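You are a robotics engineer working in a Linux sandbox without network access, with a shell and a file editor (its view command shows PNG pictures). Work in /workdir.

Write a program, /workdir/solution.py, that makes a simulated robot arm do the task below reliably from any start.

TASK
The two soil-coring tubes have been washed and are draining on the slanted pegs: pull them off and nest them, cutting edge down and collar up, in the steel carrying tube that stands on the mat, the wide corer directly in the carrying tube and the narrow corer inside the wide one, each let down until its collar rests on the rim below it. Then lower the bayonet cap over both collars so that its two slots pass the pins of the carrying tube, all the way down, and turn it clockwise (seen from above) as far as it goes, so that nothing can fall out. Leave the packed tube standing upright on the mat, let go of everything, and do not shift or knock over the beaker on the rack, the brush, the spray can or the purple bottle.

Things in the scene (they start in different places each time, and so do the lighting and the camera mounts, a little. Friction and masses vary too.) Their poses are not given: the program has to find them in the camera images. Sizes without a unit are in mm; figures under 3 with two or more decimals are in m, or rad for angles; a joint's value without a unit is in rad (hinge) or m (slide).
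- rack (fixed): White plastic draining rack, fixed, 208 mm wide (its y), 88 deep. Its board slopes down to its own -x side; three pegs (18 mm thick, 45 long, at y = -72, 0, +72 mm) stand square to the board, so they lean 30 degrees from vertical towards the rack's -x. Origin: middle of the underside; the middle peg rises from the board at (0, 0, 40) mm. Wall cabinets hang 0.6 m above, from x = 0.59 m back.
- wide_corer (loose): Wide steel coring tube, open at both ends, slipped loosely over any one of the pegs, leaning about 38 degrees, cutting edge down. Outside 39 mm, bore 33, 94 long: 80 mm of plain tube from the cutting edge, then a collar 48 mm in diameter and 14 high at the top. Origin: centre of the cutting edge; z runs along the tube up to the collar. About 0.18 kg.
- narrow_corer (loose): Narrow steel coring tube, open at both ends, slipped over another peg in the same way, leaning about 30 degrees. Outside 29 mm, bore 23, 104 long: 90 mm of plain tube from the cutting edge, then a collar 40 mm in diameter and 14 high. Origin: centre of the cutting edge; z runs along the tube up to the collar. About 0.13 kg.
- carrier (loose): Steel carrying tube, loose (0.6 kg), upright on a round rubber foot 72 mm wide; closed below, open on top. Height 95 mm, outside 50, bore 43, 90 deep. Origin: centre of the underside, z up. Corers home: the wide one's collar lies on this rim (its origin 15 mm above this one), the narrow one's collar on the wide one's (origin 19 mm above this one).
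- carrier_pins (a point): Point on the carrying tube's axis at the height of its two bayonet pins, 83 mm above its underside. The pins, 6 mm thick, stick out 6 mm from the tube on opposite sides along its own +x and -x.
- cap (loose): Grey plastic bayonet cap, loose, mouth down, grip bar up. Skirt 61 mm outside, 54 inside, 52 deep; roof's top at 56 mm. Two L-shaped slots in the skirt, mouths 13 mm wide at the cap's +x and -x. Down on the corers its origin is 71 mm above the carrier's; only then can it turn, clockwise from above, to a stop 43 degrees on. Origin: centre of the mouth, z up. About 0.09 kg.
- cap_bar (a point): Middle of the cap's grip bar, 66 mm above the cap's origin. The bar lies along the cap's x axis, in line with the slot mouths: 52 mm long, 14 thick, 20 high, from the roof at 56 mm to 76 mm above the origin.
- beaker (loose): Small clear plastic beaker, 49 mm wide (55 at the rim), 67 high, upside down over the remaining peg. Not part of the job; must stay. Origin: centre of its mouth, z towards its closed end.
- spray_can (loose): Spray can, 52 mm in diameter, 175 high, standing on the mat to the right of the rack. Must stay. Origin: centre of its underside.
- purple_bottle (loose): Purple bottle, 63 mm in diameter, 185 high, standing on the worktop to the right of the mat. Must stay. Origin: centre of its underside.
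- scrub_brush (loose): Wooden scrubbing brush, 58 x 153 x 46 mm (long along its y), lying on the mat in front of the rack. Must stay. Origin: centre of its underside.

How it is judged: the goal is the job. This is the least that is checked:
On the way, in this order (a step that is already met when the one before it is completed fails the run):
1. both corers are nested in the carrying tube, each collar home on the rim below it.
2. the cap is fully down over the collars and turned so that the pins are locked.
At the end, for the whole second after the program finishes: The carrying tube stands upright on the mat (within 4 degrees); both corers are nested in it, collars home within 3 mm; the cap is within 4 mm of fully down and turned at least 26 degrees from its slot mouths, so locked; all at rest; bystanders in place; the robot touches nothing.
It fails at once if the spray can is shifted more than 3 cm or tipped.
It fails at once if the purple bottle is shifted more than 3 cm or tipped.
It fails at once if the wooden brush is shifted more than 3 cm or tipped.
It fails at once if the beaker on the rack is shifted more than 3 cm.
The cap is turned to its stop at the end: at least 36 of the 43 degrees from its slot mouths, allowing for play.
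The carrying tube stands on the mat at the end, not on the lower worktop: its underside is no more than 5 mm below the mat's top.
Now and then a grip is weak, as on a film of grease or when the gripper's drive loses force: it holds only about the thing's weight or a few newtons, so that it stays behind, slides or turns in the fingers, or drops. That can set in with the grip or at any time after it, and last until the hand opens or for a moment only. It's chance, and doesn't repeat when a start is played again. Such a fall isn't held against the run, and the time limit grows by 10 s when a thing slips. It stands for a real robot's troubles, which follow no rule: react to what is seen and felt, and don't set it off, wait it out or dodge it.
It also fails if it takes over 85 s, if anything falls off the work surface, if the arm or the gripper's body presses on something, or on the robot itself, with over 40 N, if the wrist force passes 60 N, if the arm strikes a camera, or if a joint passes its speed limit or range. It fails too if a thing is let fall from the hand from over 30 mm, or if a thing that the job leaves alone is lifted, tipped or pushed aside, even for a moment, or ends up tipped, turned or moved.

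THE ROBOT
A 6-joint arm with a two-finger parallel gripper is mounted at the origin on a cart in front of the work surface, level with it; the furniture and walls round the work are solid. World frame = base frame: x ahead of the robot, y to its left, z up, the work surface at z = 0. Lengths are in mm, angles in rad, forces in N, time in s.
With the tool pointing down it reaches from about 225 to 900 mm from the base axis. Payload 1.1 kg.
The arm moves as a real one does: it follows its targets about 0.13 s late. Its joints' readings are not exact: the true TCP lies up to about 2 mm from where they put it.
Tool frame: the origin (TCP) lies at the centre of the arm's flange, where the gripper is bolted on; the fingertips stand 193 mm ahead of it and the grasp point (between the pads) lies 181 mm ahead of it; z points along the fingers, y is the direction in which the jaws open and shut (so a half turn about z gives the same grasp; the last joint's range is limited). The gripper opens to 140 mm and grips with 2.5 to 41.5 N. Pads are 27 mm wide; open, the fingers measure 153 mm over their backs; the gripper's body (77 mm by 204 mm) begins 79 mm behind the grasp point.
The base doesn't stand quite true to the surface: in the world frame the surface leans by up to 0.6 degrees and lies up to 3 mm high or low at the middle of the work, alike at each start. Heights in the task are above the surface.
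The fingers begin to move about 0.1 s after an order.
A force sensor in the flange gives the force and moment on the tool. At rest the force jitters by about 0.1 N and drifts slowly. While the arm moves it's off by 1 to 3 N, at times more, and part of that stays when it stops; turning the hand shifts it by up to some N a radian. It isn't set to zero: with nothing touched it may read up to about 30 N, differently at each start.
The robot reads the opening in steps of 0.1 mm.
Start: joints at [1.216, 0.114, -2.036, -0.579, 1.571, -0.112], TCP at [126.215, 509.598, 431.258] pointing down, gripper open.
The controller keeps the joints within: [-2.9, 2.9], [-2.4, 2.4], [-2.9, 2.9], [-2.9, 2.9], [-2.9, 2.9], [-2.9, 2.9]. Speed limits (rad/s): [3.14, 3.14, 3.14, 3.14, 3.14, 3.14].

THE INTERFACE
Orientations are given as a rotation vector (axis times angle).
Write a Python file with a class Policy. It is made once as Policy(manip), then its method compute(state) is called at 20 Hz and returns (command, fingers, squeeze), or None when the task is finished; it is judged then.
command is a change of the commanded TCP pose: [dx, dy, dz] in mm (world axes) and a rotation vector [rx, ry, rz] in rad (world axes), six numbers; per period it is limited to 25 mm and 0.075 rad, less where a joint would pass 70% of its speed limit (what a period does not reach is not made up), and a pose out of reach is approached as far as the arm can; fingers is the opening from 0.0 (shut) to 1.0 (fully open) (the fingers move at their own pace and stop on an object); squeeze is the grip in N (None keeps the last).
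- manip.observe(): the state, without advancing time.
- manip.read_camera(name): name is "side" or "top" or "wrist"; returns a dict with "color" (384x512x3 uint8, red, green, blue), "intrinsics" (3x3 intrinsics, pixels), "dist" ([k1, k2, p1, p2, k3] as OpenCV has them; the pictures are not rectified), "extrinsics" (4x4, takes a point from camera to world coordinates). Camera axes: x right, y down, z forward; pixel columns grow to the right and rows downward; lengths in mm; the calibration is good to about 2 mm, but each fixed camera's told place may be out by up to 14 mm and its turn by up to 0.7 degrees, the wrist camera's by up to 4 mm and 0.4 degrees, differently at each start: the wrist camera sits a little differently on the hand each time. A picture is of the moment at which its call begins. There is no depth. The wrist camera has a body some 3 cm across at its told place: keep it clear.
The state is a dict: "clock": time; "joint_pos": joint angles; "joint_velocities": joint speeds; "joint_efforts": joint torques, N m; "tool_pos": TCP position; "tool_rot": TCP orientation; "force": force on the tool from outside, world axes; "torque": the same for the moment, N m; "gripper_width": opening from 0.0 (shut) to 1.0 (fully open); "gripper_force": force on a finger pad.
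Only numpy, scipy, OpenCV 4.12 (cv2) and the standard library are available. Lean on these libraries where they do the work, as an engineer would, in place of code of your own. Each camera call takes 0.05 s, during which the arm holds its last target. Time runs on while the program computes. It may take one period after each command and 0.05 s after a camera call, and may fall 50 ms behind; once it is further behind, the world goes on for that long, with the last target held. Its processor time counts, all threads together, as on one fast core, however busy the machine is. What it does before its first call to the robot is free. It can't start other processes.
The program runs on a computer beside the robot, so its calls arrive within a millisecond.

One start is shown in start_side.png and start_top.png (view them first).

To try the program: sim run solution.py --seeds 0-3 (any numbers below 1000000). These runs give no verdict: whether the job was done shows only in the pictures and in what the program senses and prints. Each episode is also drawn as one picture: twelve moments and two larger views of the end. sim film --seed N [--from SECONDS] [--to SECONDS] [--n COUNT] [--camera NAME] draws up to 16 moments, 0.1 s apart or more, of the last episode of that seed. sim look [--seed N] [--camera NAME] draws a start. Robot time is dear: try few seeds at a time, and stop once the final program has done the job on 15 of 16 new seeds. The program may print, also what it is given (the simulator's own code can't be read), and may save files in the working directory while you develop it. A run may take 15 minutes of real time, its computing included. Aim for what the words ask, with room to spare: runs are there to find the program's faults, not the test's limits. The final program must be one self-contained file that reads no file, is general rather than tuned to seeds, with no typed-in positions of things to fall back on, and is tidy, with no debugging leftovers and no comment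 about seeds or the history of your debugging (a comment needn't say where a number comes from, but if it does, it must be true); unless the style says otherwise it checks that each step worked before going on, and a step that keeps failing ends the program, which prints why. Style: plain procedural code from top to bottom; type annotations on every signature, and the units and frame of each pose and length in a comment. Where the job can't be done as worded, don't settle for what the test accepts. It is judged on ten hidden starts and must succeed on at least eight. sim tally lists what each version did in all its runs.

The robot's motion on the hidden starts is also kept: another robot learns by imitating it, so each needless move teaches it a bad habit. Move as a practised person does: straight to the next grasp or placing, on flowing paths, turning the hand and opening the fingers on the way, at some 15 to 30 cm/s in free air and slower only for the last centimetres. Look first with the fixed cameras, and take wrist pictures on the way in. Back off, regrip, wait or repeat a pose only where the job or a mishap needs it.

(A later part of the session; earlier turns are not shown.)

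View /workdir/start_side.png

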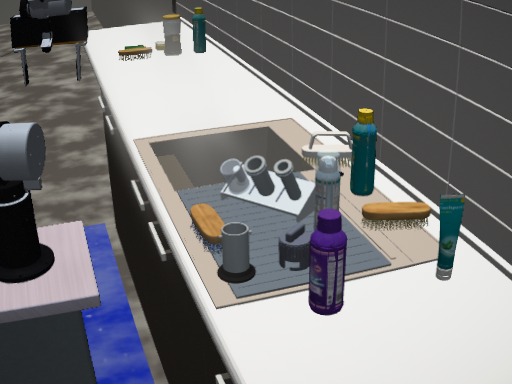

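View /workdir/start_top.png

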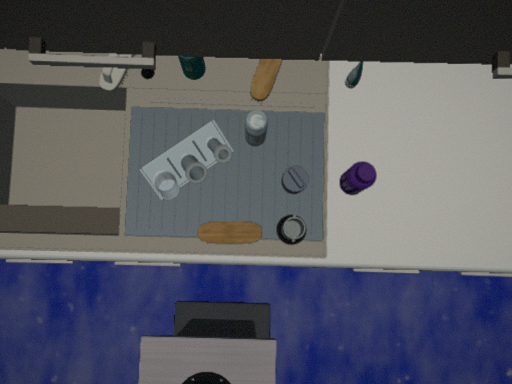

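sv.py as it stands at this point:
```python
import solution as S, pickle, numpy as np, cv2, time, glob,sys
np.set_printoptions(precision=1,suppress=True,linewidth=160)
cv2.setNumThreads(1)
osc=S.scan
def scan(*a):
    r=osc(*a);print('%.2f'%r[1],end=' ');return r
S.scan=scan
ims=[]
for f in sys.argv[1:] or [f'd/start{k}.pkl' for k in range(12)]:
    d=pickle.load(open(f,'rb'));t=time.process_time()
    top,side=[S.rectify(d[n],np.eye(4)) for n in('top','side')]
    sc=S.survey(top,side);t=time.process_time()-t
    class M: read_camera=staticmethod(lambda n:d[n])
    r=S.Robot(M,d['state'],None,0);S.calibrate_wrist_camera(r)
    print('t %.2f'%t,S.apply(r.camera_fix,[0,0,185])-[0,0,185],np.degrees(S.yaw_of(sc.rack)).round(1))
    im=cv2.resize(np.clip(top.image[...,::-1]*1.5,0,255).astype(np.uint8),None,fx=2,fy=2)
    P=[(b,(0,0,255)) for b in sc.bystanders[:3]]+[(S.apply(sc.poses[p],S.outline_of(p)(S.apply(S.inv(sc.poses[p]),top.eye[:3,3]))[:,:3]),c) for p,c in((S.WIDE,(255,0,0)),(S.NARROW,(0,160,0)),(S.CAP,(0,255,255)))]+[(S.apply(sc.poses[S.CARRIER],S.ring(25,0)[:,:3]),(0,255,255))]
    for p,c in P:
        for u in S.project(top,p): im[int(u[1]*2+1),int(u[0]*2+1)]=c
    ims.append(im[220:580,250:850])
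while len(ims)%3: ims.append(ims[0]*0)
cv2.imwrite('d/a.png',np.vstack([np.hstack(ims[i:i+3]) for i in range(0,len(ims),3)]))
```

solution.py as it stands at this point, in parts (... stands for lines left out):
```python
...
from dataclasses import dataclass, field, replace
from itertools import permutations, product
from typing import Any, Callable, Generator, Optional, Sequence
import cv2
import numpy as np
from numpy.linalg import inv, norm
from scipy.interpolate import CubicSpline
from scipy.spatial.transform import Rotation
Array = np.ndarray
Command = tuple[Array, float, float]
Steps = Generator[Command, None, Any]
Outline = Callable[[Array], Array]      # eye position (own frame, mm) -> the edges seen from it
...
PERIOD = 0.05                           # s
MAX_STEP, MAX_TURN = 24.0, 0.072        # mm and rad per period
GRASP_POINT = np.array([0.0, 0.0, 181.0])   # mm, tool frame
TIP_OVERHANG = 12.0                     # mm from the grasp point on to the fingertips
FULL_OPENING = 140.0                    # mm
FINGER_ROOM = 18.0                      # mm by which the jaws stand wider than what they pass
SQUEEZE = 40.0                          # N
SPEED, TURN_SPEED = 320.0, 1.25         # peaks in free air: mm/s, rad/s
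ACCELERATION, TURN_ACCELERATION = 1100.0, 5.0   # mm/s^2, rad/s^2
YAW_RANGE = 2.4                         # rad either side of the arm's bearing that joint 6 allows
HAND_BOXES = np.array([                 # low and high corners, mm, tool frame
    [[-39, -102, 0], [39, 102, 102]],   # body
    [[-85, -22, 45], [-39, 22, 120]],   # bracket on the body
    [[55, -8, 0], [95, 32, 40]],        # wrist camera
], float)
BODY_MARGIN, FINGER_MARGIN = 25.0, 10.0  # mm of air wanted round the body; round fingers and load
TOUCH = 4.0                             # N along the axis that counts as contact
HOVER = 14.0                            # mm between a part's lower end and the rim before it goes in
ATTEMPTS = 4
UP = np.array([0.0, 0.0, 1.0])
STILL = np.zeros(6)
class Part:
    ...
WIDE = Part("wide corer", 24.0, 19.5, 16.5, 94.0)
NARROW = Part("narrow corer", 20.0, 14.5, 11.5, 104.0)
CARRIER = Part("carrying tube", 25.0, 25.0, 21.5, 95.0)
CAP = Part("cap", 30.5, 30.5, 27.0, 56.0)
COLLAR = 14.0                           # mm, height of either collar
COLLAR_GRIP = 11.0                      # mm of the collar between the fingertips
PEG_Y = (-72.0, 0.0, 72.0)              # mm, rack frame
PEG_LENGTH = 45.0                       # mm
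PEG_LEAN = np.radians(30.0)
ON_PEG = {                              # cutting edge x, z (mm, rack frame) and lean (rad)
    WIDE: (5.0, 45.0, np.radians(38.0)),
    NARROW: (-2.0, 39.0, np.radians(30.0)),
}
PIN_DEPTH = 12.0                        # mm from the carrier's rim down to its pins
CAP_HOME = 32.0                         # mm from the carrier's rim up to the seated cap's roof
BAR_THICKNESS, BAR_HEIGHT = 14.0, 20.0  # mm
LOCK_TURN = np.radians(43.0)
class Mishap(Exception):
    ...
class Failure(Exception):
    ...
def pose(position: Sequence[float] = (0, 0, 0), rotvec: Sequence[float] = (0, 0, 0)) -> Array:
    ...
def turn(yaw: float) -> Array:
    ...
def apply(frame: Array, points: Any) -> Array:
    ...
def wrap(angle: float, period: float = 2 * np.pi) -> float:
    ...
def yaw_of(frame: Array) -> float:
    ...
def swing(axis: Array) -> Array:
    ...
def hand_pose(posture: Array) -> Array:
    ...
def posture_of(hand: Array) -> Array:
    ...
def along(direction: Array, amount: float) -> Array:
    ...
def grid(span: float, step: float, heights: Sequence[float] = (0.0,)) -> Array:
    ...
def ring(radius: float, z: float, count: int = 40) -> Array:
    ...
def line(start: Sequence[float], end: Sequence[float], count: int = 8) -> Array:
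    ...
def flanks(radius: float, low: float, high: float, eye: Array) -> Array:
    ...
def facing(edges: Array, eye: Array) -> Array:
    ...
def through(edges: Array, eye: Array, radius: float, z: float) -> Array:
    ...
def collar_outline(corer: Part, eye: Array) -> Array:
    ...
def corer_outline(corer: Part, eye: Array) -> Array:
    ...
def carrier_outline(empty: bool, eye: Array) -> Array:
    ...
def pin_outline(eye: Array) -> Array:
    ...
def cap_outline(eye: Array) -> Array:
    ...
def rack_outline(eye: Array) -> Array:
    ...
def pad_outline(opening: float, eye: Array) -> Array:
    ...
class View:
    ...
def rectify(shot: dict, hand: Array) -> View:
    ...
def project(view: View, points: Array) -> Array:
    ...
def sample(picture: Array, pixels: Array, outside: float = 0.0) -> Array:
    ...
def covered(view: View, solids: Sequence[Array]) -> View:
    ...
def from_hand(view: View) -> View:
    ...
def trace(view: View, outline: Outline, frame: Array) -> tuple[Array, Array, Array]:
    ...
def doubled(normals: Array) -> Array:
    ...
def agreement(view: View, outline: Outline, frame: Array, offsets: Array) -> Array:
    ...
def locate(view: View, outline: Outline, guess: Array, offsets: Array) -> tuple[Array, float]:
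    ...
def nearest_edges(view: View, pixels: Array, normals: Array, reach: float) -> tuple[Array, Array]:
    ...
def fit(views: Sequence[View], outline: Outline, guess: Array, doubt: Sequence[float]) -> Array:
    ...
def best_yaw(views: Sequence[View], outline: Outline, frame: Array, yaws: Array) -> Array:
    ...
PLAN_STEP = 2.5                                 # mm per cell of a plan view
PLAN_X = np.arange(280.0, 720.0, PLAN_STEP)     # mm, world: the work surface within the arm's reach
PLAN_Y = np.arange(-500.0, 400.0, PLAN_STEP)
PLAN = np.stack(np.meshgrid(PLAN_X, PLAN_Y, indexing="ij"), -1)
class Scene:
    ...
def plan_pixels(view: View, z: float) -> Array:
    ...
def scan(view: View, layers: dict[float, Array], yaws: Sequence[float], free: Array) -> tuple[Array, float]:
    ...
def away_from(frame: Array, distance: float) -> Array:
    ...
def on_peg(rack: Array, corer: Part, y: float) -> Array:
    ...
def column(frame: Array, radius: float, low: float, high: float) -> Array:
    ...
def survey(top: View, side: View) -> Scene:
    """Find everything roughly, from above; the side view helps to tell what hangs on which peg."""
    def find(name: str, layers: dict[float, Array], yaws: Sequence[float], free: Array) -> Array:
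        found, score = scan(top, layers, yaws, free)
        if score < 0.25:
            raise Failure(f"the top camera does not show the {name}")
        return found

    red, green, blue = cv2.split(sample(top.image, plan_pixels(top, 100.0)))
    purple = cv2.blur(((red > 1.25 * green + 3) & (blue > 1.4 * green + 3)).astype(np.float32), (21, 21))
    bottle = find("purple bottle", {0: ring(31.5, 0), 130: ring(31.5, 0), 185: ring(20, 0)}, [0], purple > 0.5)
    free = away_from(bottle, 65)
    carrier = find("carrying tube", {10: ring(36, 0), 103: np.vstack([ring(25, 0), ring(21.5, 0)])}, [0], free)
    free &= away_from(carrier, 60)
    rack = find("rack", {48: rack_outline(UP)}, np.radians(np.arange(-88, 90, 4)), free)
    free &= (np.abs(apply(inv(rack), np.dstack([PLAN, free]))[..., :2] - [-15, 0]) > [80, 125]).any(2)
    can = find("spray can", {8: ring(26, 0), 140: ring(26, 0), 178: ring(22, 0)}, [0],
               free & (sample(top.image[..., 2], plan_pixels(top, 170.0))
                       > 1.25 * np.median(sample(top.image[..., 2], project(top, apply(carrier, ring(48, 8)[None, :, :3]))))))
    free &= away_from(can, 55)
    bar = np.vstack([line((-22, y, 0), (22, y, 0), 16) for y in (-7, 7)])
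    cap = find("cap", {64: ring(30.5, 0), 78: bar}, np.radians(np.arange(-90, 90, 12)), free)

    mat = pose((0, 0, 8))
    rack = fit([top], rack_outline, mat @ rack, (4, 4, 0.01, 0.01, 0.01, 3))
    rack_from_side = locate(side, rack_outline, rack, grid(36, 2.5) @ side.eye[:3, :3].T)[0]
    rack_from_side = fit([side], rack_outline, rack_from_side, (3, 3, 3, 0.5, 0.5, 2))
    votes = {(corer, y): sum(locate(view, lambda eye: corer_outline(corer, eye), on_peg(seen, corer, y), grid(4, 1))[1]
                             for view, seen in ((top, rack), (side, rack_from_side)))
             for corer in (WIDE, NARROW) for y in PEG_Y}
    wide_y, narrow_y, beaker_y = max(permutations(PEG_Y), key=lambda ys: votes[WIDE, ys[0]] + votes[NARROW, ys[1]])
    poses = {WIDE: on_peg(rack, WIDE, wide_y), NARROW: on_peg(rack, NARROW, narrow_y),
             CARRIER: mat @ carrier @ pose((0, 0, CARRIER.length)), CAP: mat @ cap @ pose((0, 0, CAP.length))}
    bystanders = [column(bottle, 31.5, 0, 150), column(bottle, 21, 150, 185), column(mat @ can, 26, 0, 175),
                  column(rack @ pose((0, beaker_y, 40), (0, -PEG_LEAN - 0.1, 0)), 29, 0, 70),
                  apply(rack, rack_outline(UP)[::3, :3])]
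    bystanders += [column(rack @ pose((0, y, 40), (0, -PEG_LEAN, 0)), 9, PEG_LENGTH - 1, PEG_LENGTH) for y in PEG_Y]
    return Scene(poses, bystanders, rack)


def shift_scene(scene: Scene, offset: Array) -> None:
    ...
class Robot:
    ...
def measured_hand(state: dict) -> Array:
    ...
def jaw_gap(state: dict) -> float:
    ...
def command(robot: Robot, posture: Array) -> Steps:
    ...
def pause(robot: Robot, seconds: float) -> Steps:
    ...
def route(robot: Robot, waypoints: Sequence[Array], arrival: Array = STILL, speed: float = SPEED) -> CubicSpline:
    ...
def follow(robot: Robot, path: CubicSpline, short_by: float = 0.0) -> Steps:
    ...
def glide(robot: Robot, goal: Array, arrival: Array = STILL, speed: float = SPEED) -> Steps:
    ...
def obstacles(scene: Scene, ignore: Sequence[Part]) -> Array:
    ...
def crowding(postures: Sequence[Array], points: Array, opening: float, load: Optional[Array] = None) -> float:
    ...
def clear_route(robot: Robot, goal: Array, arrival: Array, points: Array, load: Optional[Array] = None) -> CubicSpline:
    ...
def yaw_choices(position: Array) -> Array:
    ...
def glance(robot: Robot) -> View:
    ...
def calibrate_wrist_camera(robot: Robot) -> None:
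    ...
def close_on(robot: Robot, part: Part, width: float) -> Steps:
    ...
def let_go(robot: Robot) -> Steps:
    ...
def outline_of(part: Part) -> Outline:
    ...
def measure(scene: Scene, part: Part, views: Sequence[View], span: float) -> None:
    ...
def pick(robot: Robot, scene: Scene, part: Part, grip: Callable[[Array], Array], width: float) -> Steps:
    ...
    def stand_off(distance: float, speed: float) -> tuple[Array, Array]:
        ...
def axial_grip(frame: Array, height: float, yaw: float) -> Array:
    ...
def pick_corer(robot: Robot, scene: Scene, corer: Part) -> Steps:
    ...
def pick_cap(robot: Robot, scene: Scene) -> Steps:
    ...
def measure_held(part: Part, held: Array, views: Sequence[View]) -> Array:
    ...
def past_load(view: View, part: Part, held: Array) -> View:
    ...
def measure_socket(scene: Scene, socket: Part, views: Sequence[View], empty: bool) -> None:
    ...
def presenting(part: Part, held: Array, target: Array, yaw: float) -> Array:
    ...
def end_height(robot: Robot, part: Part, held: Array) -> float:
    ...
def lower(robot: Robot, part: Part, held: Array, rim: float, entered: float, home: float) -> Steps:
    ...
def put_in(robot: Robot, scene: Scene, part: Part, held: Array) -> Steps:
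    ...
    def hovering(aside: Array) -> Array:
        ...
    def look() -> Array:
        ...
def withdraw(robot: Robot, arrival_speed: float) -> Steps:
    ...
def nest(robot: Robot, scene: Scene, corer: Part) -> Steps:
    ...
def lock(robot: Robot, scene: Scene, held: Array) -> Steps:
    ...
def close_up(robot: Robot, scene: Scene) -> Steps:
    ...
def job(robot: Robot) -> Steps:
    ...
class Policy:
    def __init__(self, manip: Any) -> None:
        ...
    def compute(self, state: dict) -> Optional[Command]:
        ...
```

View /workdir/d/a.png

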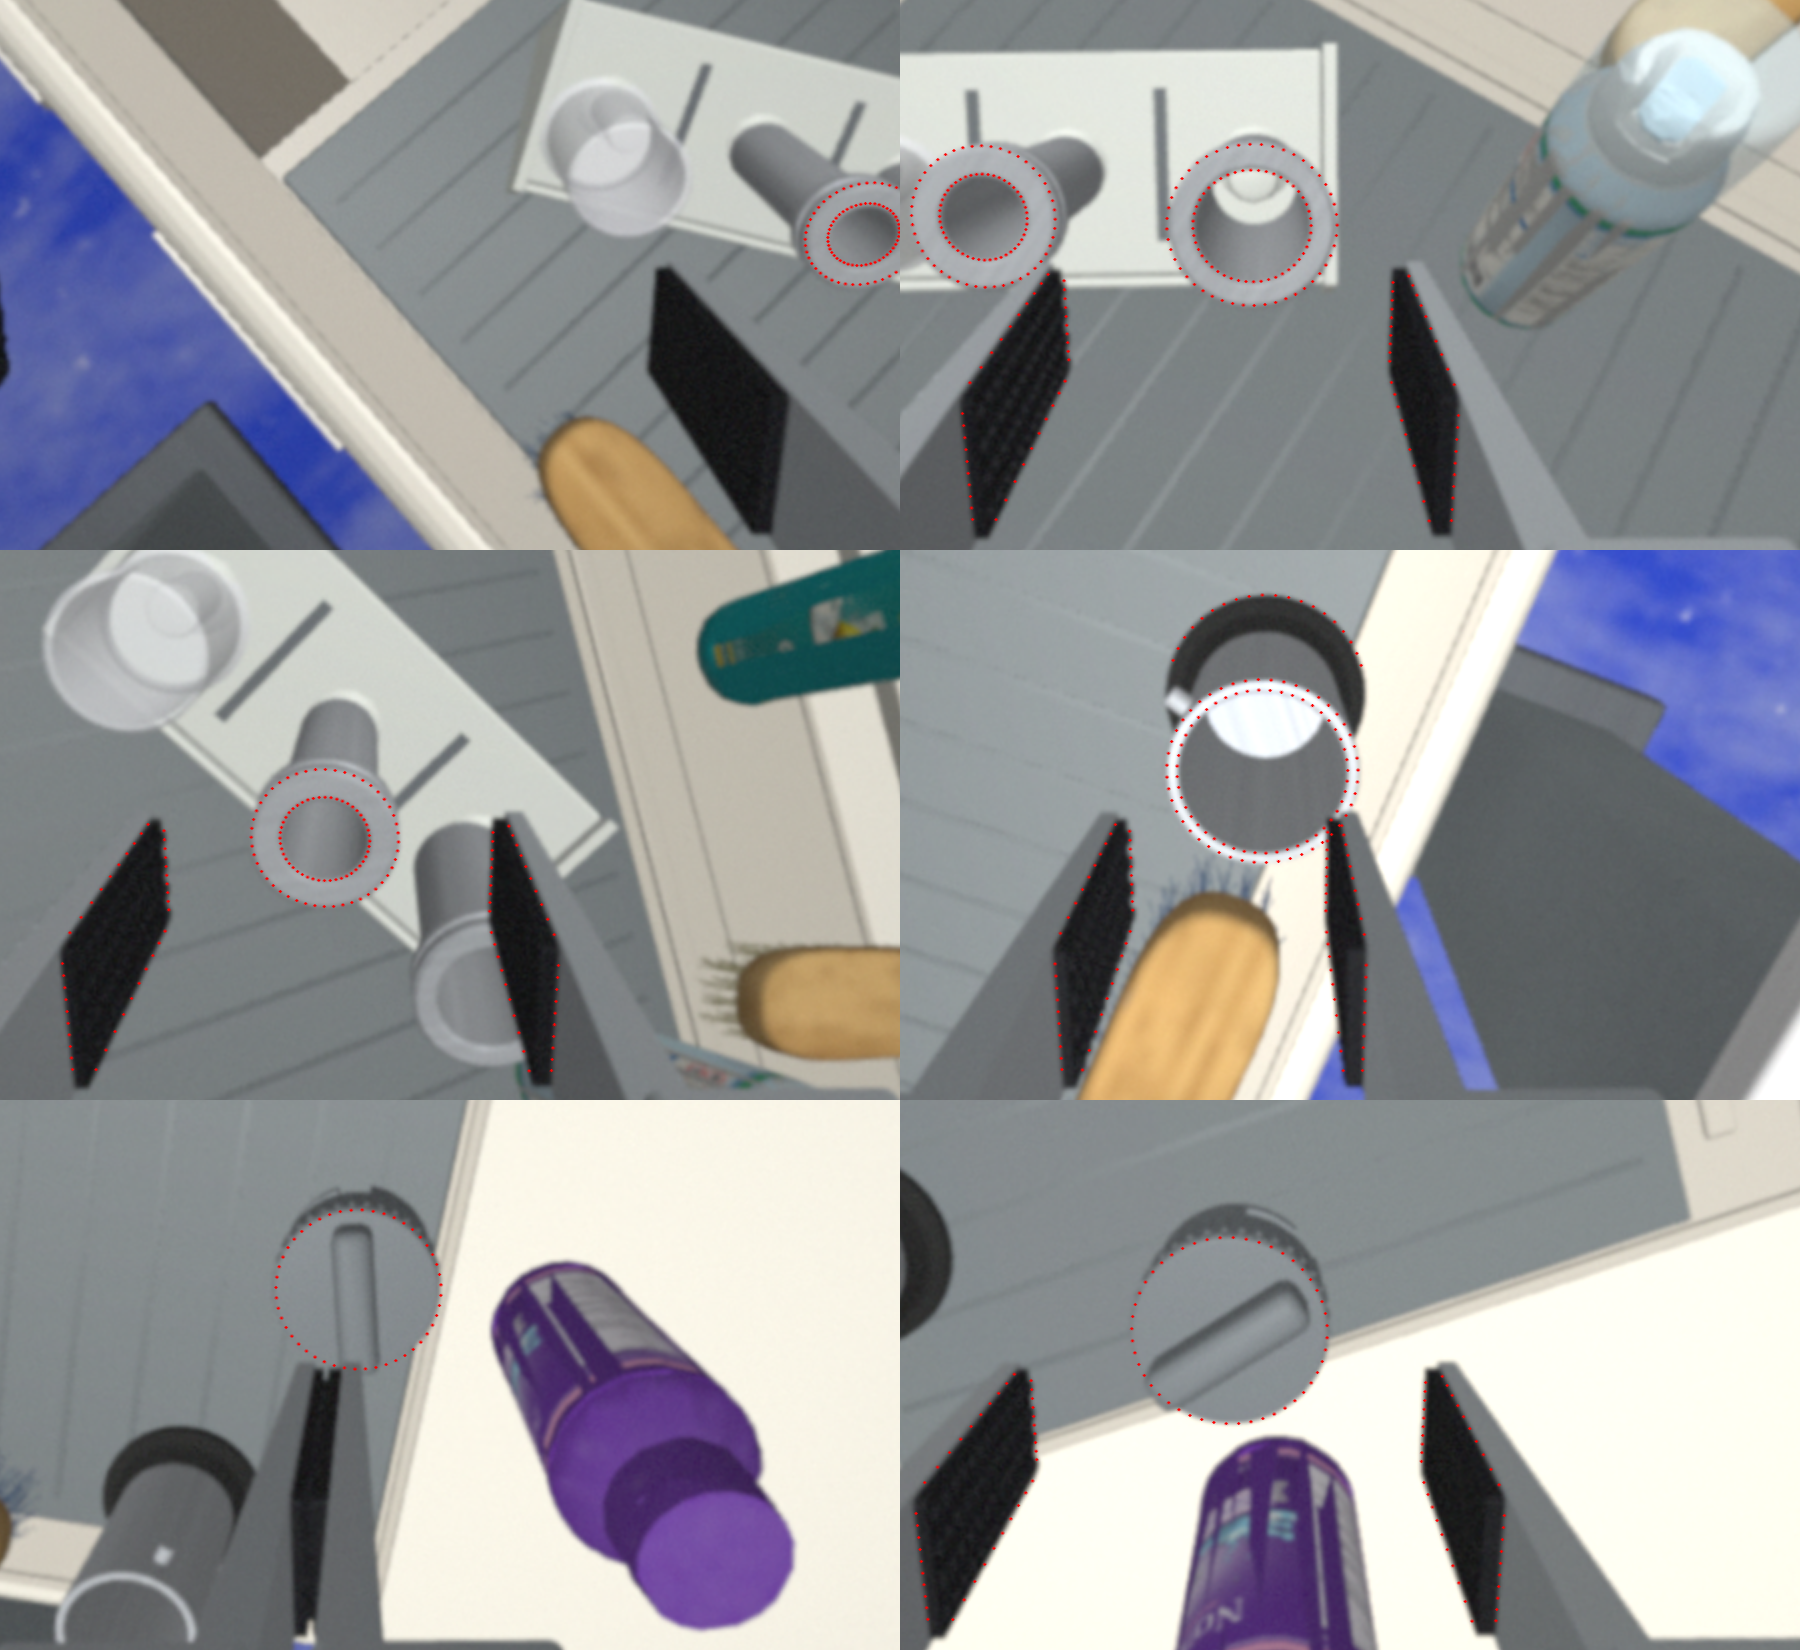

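```bash
cd /workdir; python3 - <<'E'
s=open('solution.py').read()
s=s.replace("""    purple = cv2.blur(((red > 1.25 * green + 3) & (blue > 1.4 * green + 3)).astype(np.float32), (21, 21))
""","""    purple = cv2.blur(np.minimum(red, blue) - green, (21, 21))
""").replace("[0], purple > 0.5)","[0],\n                  purple > 0.7 * purple.max())")
a=s.index('    can = find(');b=s.index('    free &= away_from(can')
s=s[:a]+"""    blue = cv2.blur(sample(top.image[..., 2], plan_pixels(top, 170.0)), (9, 9))
    shiny = blue > 1.15 * cv2.medianBlur(blue.astype(np.uint8), 61)
    can = find("spray can", {8: ring(26, 0), 140: ring(26, 0), 178: ring(22, 0)}, [0], free & shiny)
"""+s[b:]
open('solution.py','w').write(s)
E
python3 sv.py
```

View /workdir/d/a.png

```text
0.74 0.79 0.63 0.65 0.65 t 0.72 [ 1.9 -1.7  1.3] 34.1
0.69 0.74 0.70 0.54 0.64 t 0.65 [ 1.4  1.5 -0.8] 55.9
0.72 0.77 0.65 0.69 0.71 t 0.65 [-0.4 -1.3  0.3] 48.0
0.72 0.76 0.61 0.62 0.60 t 0.64 [ 2.4 -1.3 -0.6] 36.4
0.69 0.74 0.73 0.67 0.69 t 0.67 [-1.  -0.7 -3. ] 35.8
0.70 0.79 0.67 0.63 0.66 t 0.65 [-3.1 -1.6 -1.6] 40.3
0.69 0.78 0.65 0.65 0.69 t 0.65 [-0.   0.4  1. ] 40.0
0.72 0.74 0.70 0.63 0.64 t 0.60 [-0.  -1.8  3. ] 43.5
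0.70 0.72 0.67 0.66 0.68 t 0.62 [0.7 0.6 0.8] 52.4
0.71 0.74 0.63 0.62 0.66 t 0.66 [-0.3 -3.  -0.5] 51.6
0.70 0.80 0.72 0.51 0.67 t 0.61 [ 2.2  1.4 -3.4] 37.4
0.69 0.75 0.66 0.72 0.62 t 0.64 [ 2.7 -2.  -1.5] 35.1
```

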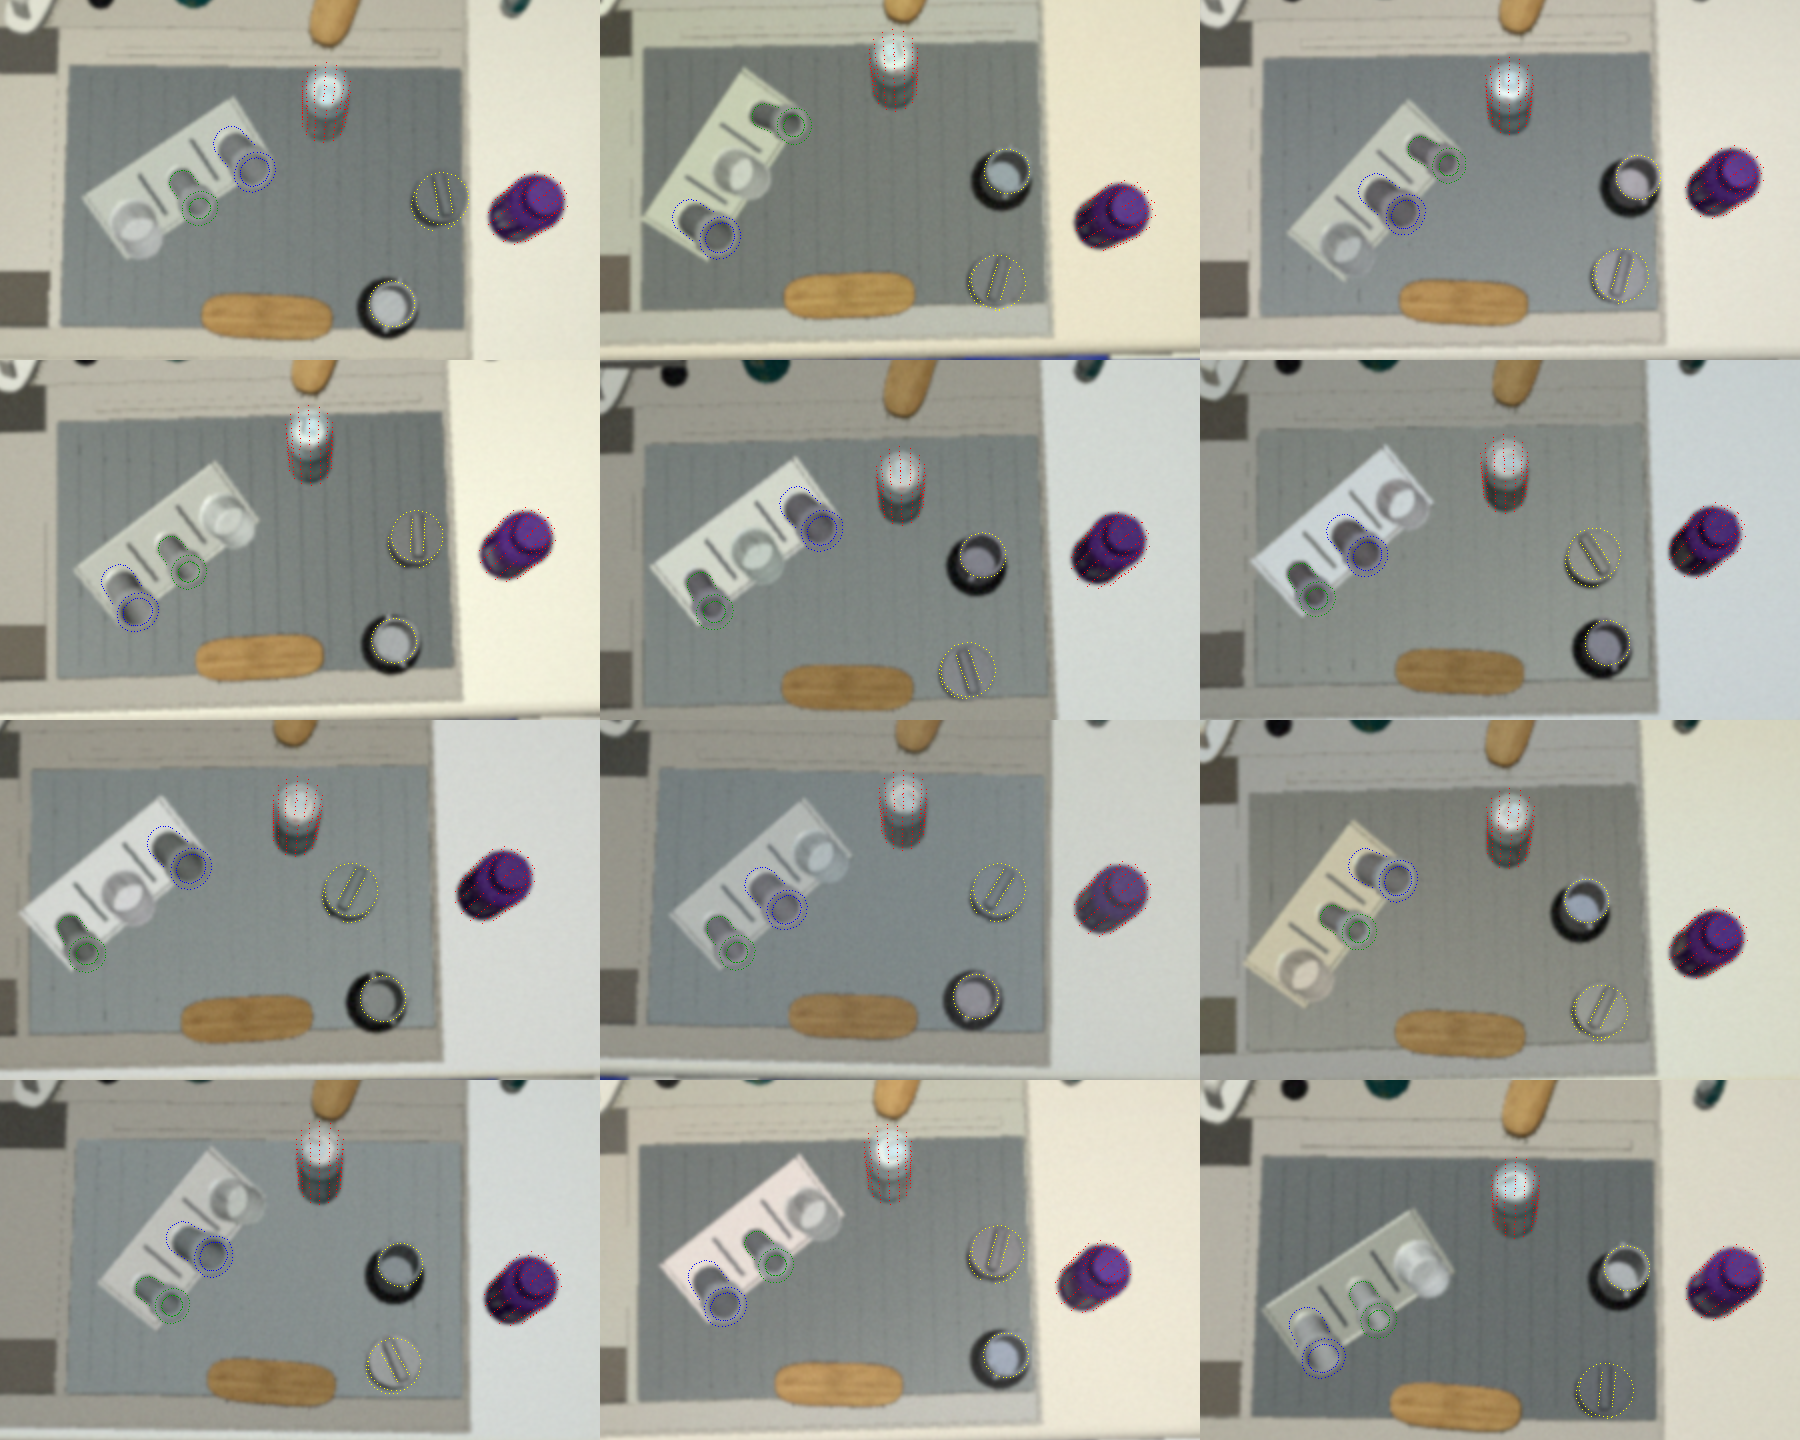

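```bash
cd /workdir; cat > hook.py <<'E'

# ---- dev logging
import pickle as _pk, os as _os, time as _tm, glob as _gl
np.set_printoptions(precision=1,suppress=True,linewidth=200)
_name='/workdir/d/run_%d_%d.pkl'%(int(_tm.time())%100000,_os.getpid())
_f=open(_name,'wb'); print('LOG',_name)
_R=[None]
def _log(*a): _pk.dump(a,_f); _f.flush()
_rect=rectify; _n=[0]
def rectify(shot,hand):
    v=_rect(shot,hand); _n[0]+=1; v.intrinsics=v.intrinsics.copy(); _ids[id(v.image)]=_n[0]; _keep.append(v.image); _log('shot',_n[0],shot,hand,_R[0].state); return v
_ids={};_keep=[]
_fit=fit
def fit(views,outline,guess,doubt):
    r=_fit(views,outline,guess,doubt)
    import sys
    _log('fit',sys._getframe(1).f_code.co_name,_R[0].state['clock'],guess,r,[(_ids[id(v.image)],v.eye,outline(apply(inv(r),v.eye[:3,3]))) for v in views])
    return r
_P=Policy
class Policy(_P):
    def __init__(s,m):
        super().__init__(m); _R[0]=s.robot
    def compute(s,st):
        t=_tm.process_time(); r=super().compute(st)
        g=s.steps;names=[]
        while g is not None and getattr(g,'gi_frame',None) is not None: names.append(g.gi_code.co_name); g=g.gi_yieldfrom
        _log('tick',st,s.robot.posture,r,names,_tm.process_time()-t)
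        return r
E
cat > go.sh <<'E'
cd /workdir; cat solution.py hook.py > dev.py; sim run dev.py --seeds $1 > d/out.txt 2>&1
python3 - <<'P'
import re,os
t=open('/workdir/d/out.txt').read()
for m in re.finditer(r'seed (\d+): .*?LOG (\S+)',t,re.S): os.rename(m.group(2),f'/workdir/d/s{m.group(1)}.pkl')
print('\n'.join(l for l in t.splitlines() if 'LOG' not in l and 'printed:' not in l and 'drawn' not in l).replace("(forces smoothed over 0.04 s; joint_speed as a share of its limit)",""))
P
E
cat > an.py <<'E'
import pickle,sys,numpy as np,cv2,solution as S
np.set_printoptions(precision=1,suppress=True,linewidth=200)
def load(seed):
    f=open(f'd/s{seed}.pkl','rb');L=[]
    while True:
        try:L.append(pickle.load(f))
        except Exception:return L
def fits(seed,t0=0,t1=99,pic=True):
    L=load(seed);shots={l[1]:l for l in L if l[0]=='shot'};ims=[]
    for l in L:
        if l[0]!='fit' or l[1]=='survey' or not t0<=l[2]<=t1:continue
        _,who,t,g,r,vs=l;i,eye,e=vs[-1];v=S.rectify(shots[i][2],shots[i][3]);v.eye=eye
        sc=S.agreement(v,lambda _:e,r,np.zeros((1,3)))[0]
        print('%5.2f %-14s n%d'%(t,who[:14],len(vs)),r[:3,3],'axis',np.degrees(np.arcsin(r[:2,2])),'yaw %.1f'%np.degrees(S.yaw_of(r)),'d',(r-g)[:3,3],'score %.2f'%sc)
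        uv=S.project(v,S.apply(r,e[:,:3]));c=S.project(v,r[:3,3]);c=np.clip((c-[75,90]).astype(int),0,[560-150,432-150])
        if 'calib' in who: continue
        im=cv2.resize(np.clip(v.image[c[1]:c[1]+150,c[0]:c[0]+150,::-1]*1.5,0,255).astype(np.uint8),None,fx=2.5,fy=2.5,interpolation=cv2.INTER_CUBIC)
        for u in uv: cv2.circle(im,tuple(np.round(((u-c+.5)*2.5-.5)*16).astype(int).tolist()),10,(0,0,255),-1,cv2.LINE_AA,4)
        cv2.putText(im,'%.1f %s'%(t,who),(3,14),0,.5,(0,255,255));ims.append(im)
    while len(ims)%5: ims.append(ims[0]*0)
    if pic: cv2.imwrite('d/a.png',np.vstack([np.hstack(ims[i:i+5]) for i in range(0,len(ims),5)]))
def ticks(seed,t0=0,t1=99,only=None):
    np.set_printoptions(precision=1)
    for l in load(seed):
        if l[0]=='tick' and t0<=l[1]['clock']<=t1 and (only is None or set(only)&set(l[4])):
            st=l[1];m=S.posture_of(S.measured_hand(st))
            print('%5.2f'%st['clock'],m[:3],np.degrees(m[3:]),'cmd-',(l[2]-m)[:3],'F',st['force'],'M',st['torque']*100,'w %.1f g %.0f'%(S.jaw_gap(st),st['gripper_force']),'/'.join(l[4][2:-1]),'%d'%(l[5]*1000))
def phases(seed):
    last=None
    for l in load(seed):
        if l[0]=='tick' and (l[4][:-1]!=last or l[5]>.08): last=l[4][:-1];print('%5.2f'%l[1]['clock'],'/'.join(last[1:]),'%d ms'%(l[5]*1000),l[2][:3],np.degrees(l[2][3:]),'w %.1f'%S.jaw_gap(l[1]))
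if __name__=='__main__': globals()[sys.argv[1]](*[eval(a) for a in sys.argv[2:]])
E
bash go.sh 0; python3 an.py phases 0; python3 an.py fits 0; ls -t pics | head -1
```

View /workdir/d/a.png

```text
seed 0: ran (15.39 s, 0.44 s of it while the program computed)
  peaks : {'wrist_N': 11.25, 'joint_speed': 0.48}
    the wide corer stopped 83 mm short of home: lining up again
    the wide corer stopped 82 mm short of home: lining up again
    the wide corer stopped 82 mm short of home: lining up again
    the wide corer stopped 82 mm short of home: lining up again
    the wide corer stopped 81 mm short of home: lining up again
    the wide corer stopped 82 mm short of home: lining up again
    stopped: the wide corer does not go in
1 run
 0.00 nest/pick_corer/pick/follow 642 ms [126.1 508.5 249.6] [-0.1  0.  76.1] w 140.0
 3.99 nest/pick_corer/pick/glide/follow 45 ms [500.6 -61.7 216.6] [ 21.3 -31.4  32.1] w 66.0
 4.89 nest/pick_corer/pick/close_on/pause 0 ms [551.1 -23.1 127.2] [ 19.8 -30.6  32.1] w 66.0
 5.19 nest/pick_corer/glide/follow 2 ms [550.5 -23.5 128.2] [ 19.8 -30.6  32.1] w 46.4
 5.64 nest/put_in/follow 42 ms [520.4 -43.4 175.6] [ 19.7 -30.3  32.1] w 46.4
 6.29 nest/put_in/glide/follow 39 ms [ 423.7 -148.   214.1] [ 4.9 -6.4 33.9] w 46.4
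 6.69 nest/put_in/pause 0 ms [ 403.6 -176.3  211.5] [ 1.6 -0.1 34.4] w 46.4
 6.89 nest/put_in/glide/follow 47 ms [ 403.6 -177.1  211. ] [ 1.7 -0.2 34.4] w 46.4
 7.04 nest/put_in/lower 0 ms [ 403.7 -178.7  209. ] [ 1.8 -0.5 34.4] w 46.4
 7.59 nest/put_in/glide/follow 0 ms [ 403.7 -178.7  198.8] [ 1.8 -0.5 34.4] w 46.4
 7.89 nest/put_in/pause 0 ms [ 403.7 -178.7  210.2] [ 1.8 -0.5 34.4] w 46.4
 8.09 nest/put_in/glide/follow 42 ms [ 404.1 -178.6  210.4] [ 1.9 -0.7 34.4] w 46.4
 8.24 nest/put_in/lower 0 ms [ 404.9 -178.2  209.6] [ 2.2 -1.2 34.4] w 46.4
 8.79 nest/put_in/glide/follow 2 ms [ 404.9 -178.2  200.9] [ 2.2 -1.2 34.4] w 46.4
 9.09 nest/put_in/pause 0 ms [ 404.9 -178.2  210.9] [ 2.2 -1.2 34.4] w 46.4
 9.29 nest/put_in/glide/follow 38 ms [ 405.6 -178.4  211. ] [ 2.3 -1.4 34.4] w 46.4
 9.44 nest/put_in/lower 0 ms [ 406.7 -178.7  210. ] [ 2.4 -1.8 34.4] w 46.4
 9.99 nest/put_in/glide/follow 2 ms [ 406.7 -178.7  200.4] [ 2.4 -1.8 34.4] w 46.4
10.29 nest/put_in/pause 0 ms [ 406.7 -178.7  211.2] [ 2.4 -1.8 34.4] w 46.4
10.49 nest/put_in/glide/follow 43 ms [ 405.7 -178.7  211. ] [ 2.3 -1.6 34.4] w 46.4
10.69 nest/put_in/lower 0 ms [ 402.6 -178.8  209.2] [ 1.9 -0.9 34.4] w 46.4
11.24 nest/put_in/glide/follow 0 ms [ 402.6 -178.8  199.7] [ 1.9 -0.9 34.4] w 46.4
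11.54 nest/put_in/pause 0 ms [ 402.6 -178.8  210.5] [ 1.9 -0.9 34.4] w 46.4
11.74 nest/put_in/glide/follow 51 ms [ 403.4 -178.4  210.9] [ 1.9 -0.8 34.4] w 46.4
11.94 nest/put_in/lower 0 ms [ 405.6 -177.2  210.8] [ 1.8 -0.5 34.4] w 46.4
12.54 nest/put_in/glide/follow 2 ms [ 405.6 -177.2  201. ] [ 1.8 -0.5 34.4] w 46.4
12.84 nest/put_in/pause 1 ms [ 405.6 -177.2  212.1] [ 1.8 -0.5 34.4] w 46.4
13.04 nest/put_in/glide/follow 48 ms [ 405.4 -178.1  211.7] [ 1.8 -0.6 34.4] w 46.4
13.24 nest/put_in/lower 0 ms [ 404.9 -181.4  209.4] [ 1.8 -0.9 34.4] w 46.4
13.79 nest/put_in/glide/follow 1 ms [ 404.9 -181.4  198.6] [ 1.8 -0.9 34.4] w 46.4
14.09  0 ms [ 404.9 -181.4  210.6] [ 1.8 -0.9 34.4] w 46.4
 0.00 calibrate_wris n1 [-1.9  1.8 -1.3] axis [-0. -0.] yaw -0.2 d [ 0.1 -0.2  0.7] score 0.98
 3.99 measure        n1 [550.5 -23.2 127.2] axis [-30.4 -19.2] yaw 34.2 d [-0.6  0.6  0.1] score 0.65
 4.49 measure        n2 [551.6 -22.8 126.4] axis [-29.9 -18.9] yaw 34.2 d [ 0.1 -0.6 -0.8] score 0.58
 5.64 measure_held   n1 [  0.1   0.1 183.1] axis [ 1.1 -0.7] yaw -1.9 d [ 0.3  0.2 -0.3] score 0.71
 6.29 measure_held   n2 [  0.6   0.3 182. ] axis [ 1.  -1.3] yaw -1.9 d [-0.5  0.1  0.9] score 0.70
 6.29 measure_socket n1 [ 404.2 -176.1  102.5] axis [0. 0.] yaw -0.0 d [-0.1  0.7 -0.5] score 0.44
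 6.89 measure_held   n2 [  0.9   0.3 181.2] axis [ 1.6 -1.2] yaw -1.9 d [-0.7  0.   1.2] score 0.72
 6.89 measure_socket n2 [ 404.9 -177.   102.6] axis [0. 0.] yaw -0.0 d [-0.3  0.1  0.1] score 0.55
 8.09 measure_held   n2 [  0.5   0.2 181.9] axis [ 2.4 -1.2] yaw -1.8 d [-0.4 -0.1  0.7] score 0.69
 8.09 measure_socket n2 [ 405.8 -177.5  102.5] axis [0. 0.] yaw -0.0 d [-0.1 -0.4 -0.1] score 0.58
 9.29 measure_held   n2 [  0.3   0.1 182.3] axis [ 3. -1.] yaw -1.8 d [-1.2 -0.1  2.4] score 0.73
 9.29 measure_socket n2 [ 405.4 -178.   102.5] axis [0. 0.] yaw -0.0 d [0.6 0.5 0. ] score 0.54
10.49 measure_held   n2 [  0.5   0.2 181.7] axis [ 1.9 -1. ] yaw -1.8 d [-0.8  0.1  1.4] score 0.83
10.49 measure_socket n2 [ 405.6 -178.1  102.5] axis [0. 0.] yaw -0.0 d [-0.8 -0.1 -0. ] score 0.55
11.74 measure_held   n2 [ -0.4  -0.1 183.1] axis [ 1.5 -1.2] yaw -1.8 d [ 0.1  0.7 -0.5] score 0.71
11.74 measure_socket n2 [ 405.6 -178.6  102.4] axis [0. 0.] yaw -0.0 d [ 0.   0.5 -0. ] score 0.56
13.04 measure_held   n2 [  0.5   0.1 181.8] axis [ 1.8 -0.9] yaw -1.8 d [-0.2  0.3  0.7] score 0.72
13.04 measure_socket n2 [ 405.7 -178.6  102.4] axis [0. 0.] yaw -0.0 d [ 0.1 -0.  -0. ] score 0.56
film_14_0.png
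```

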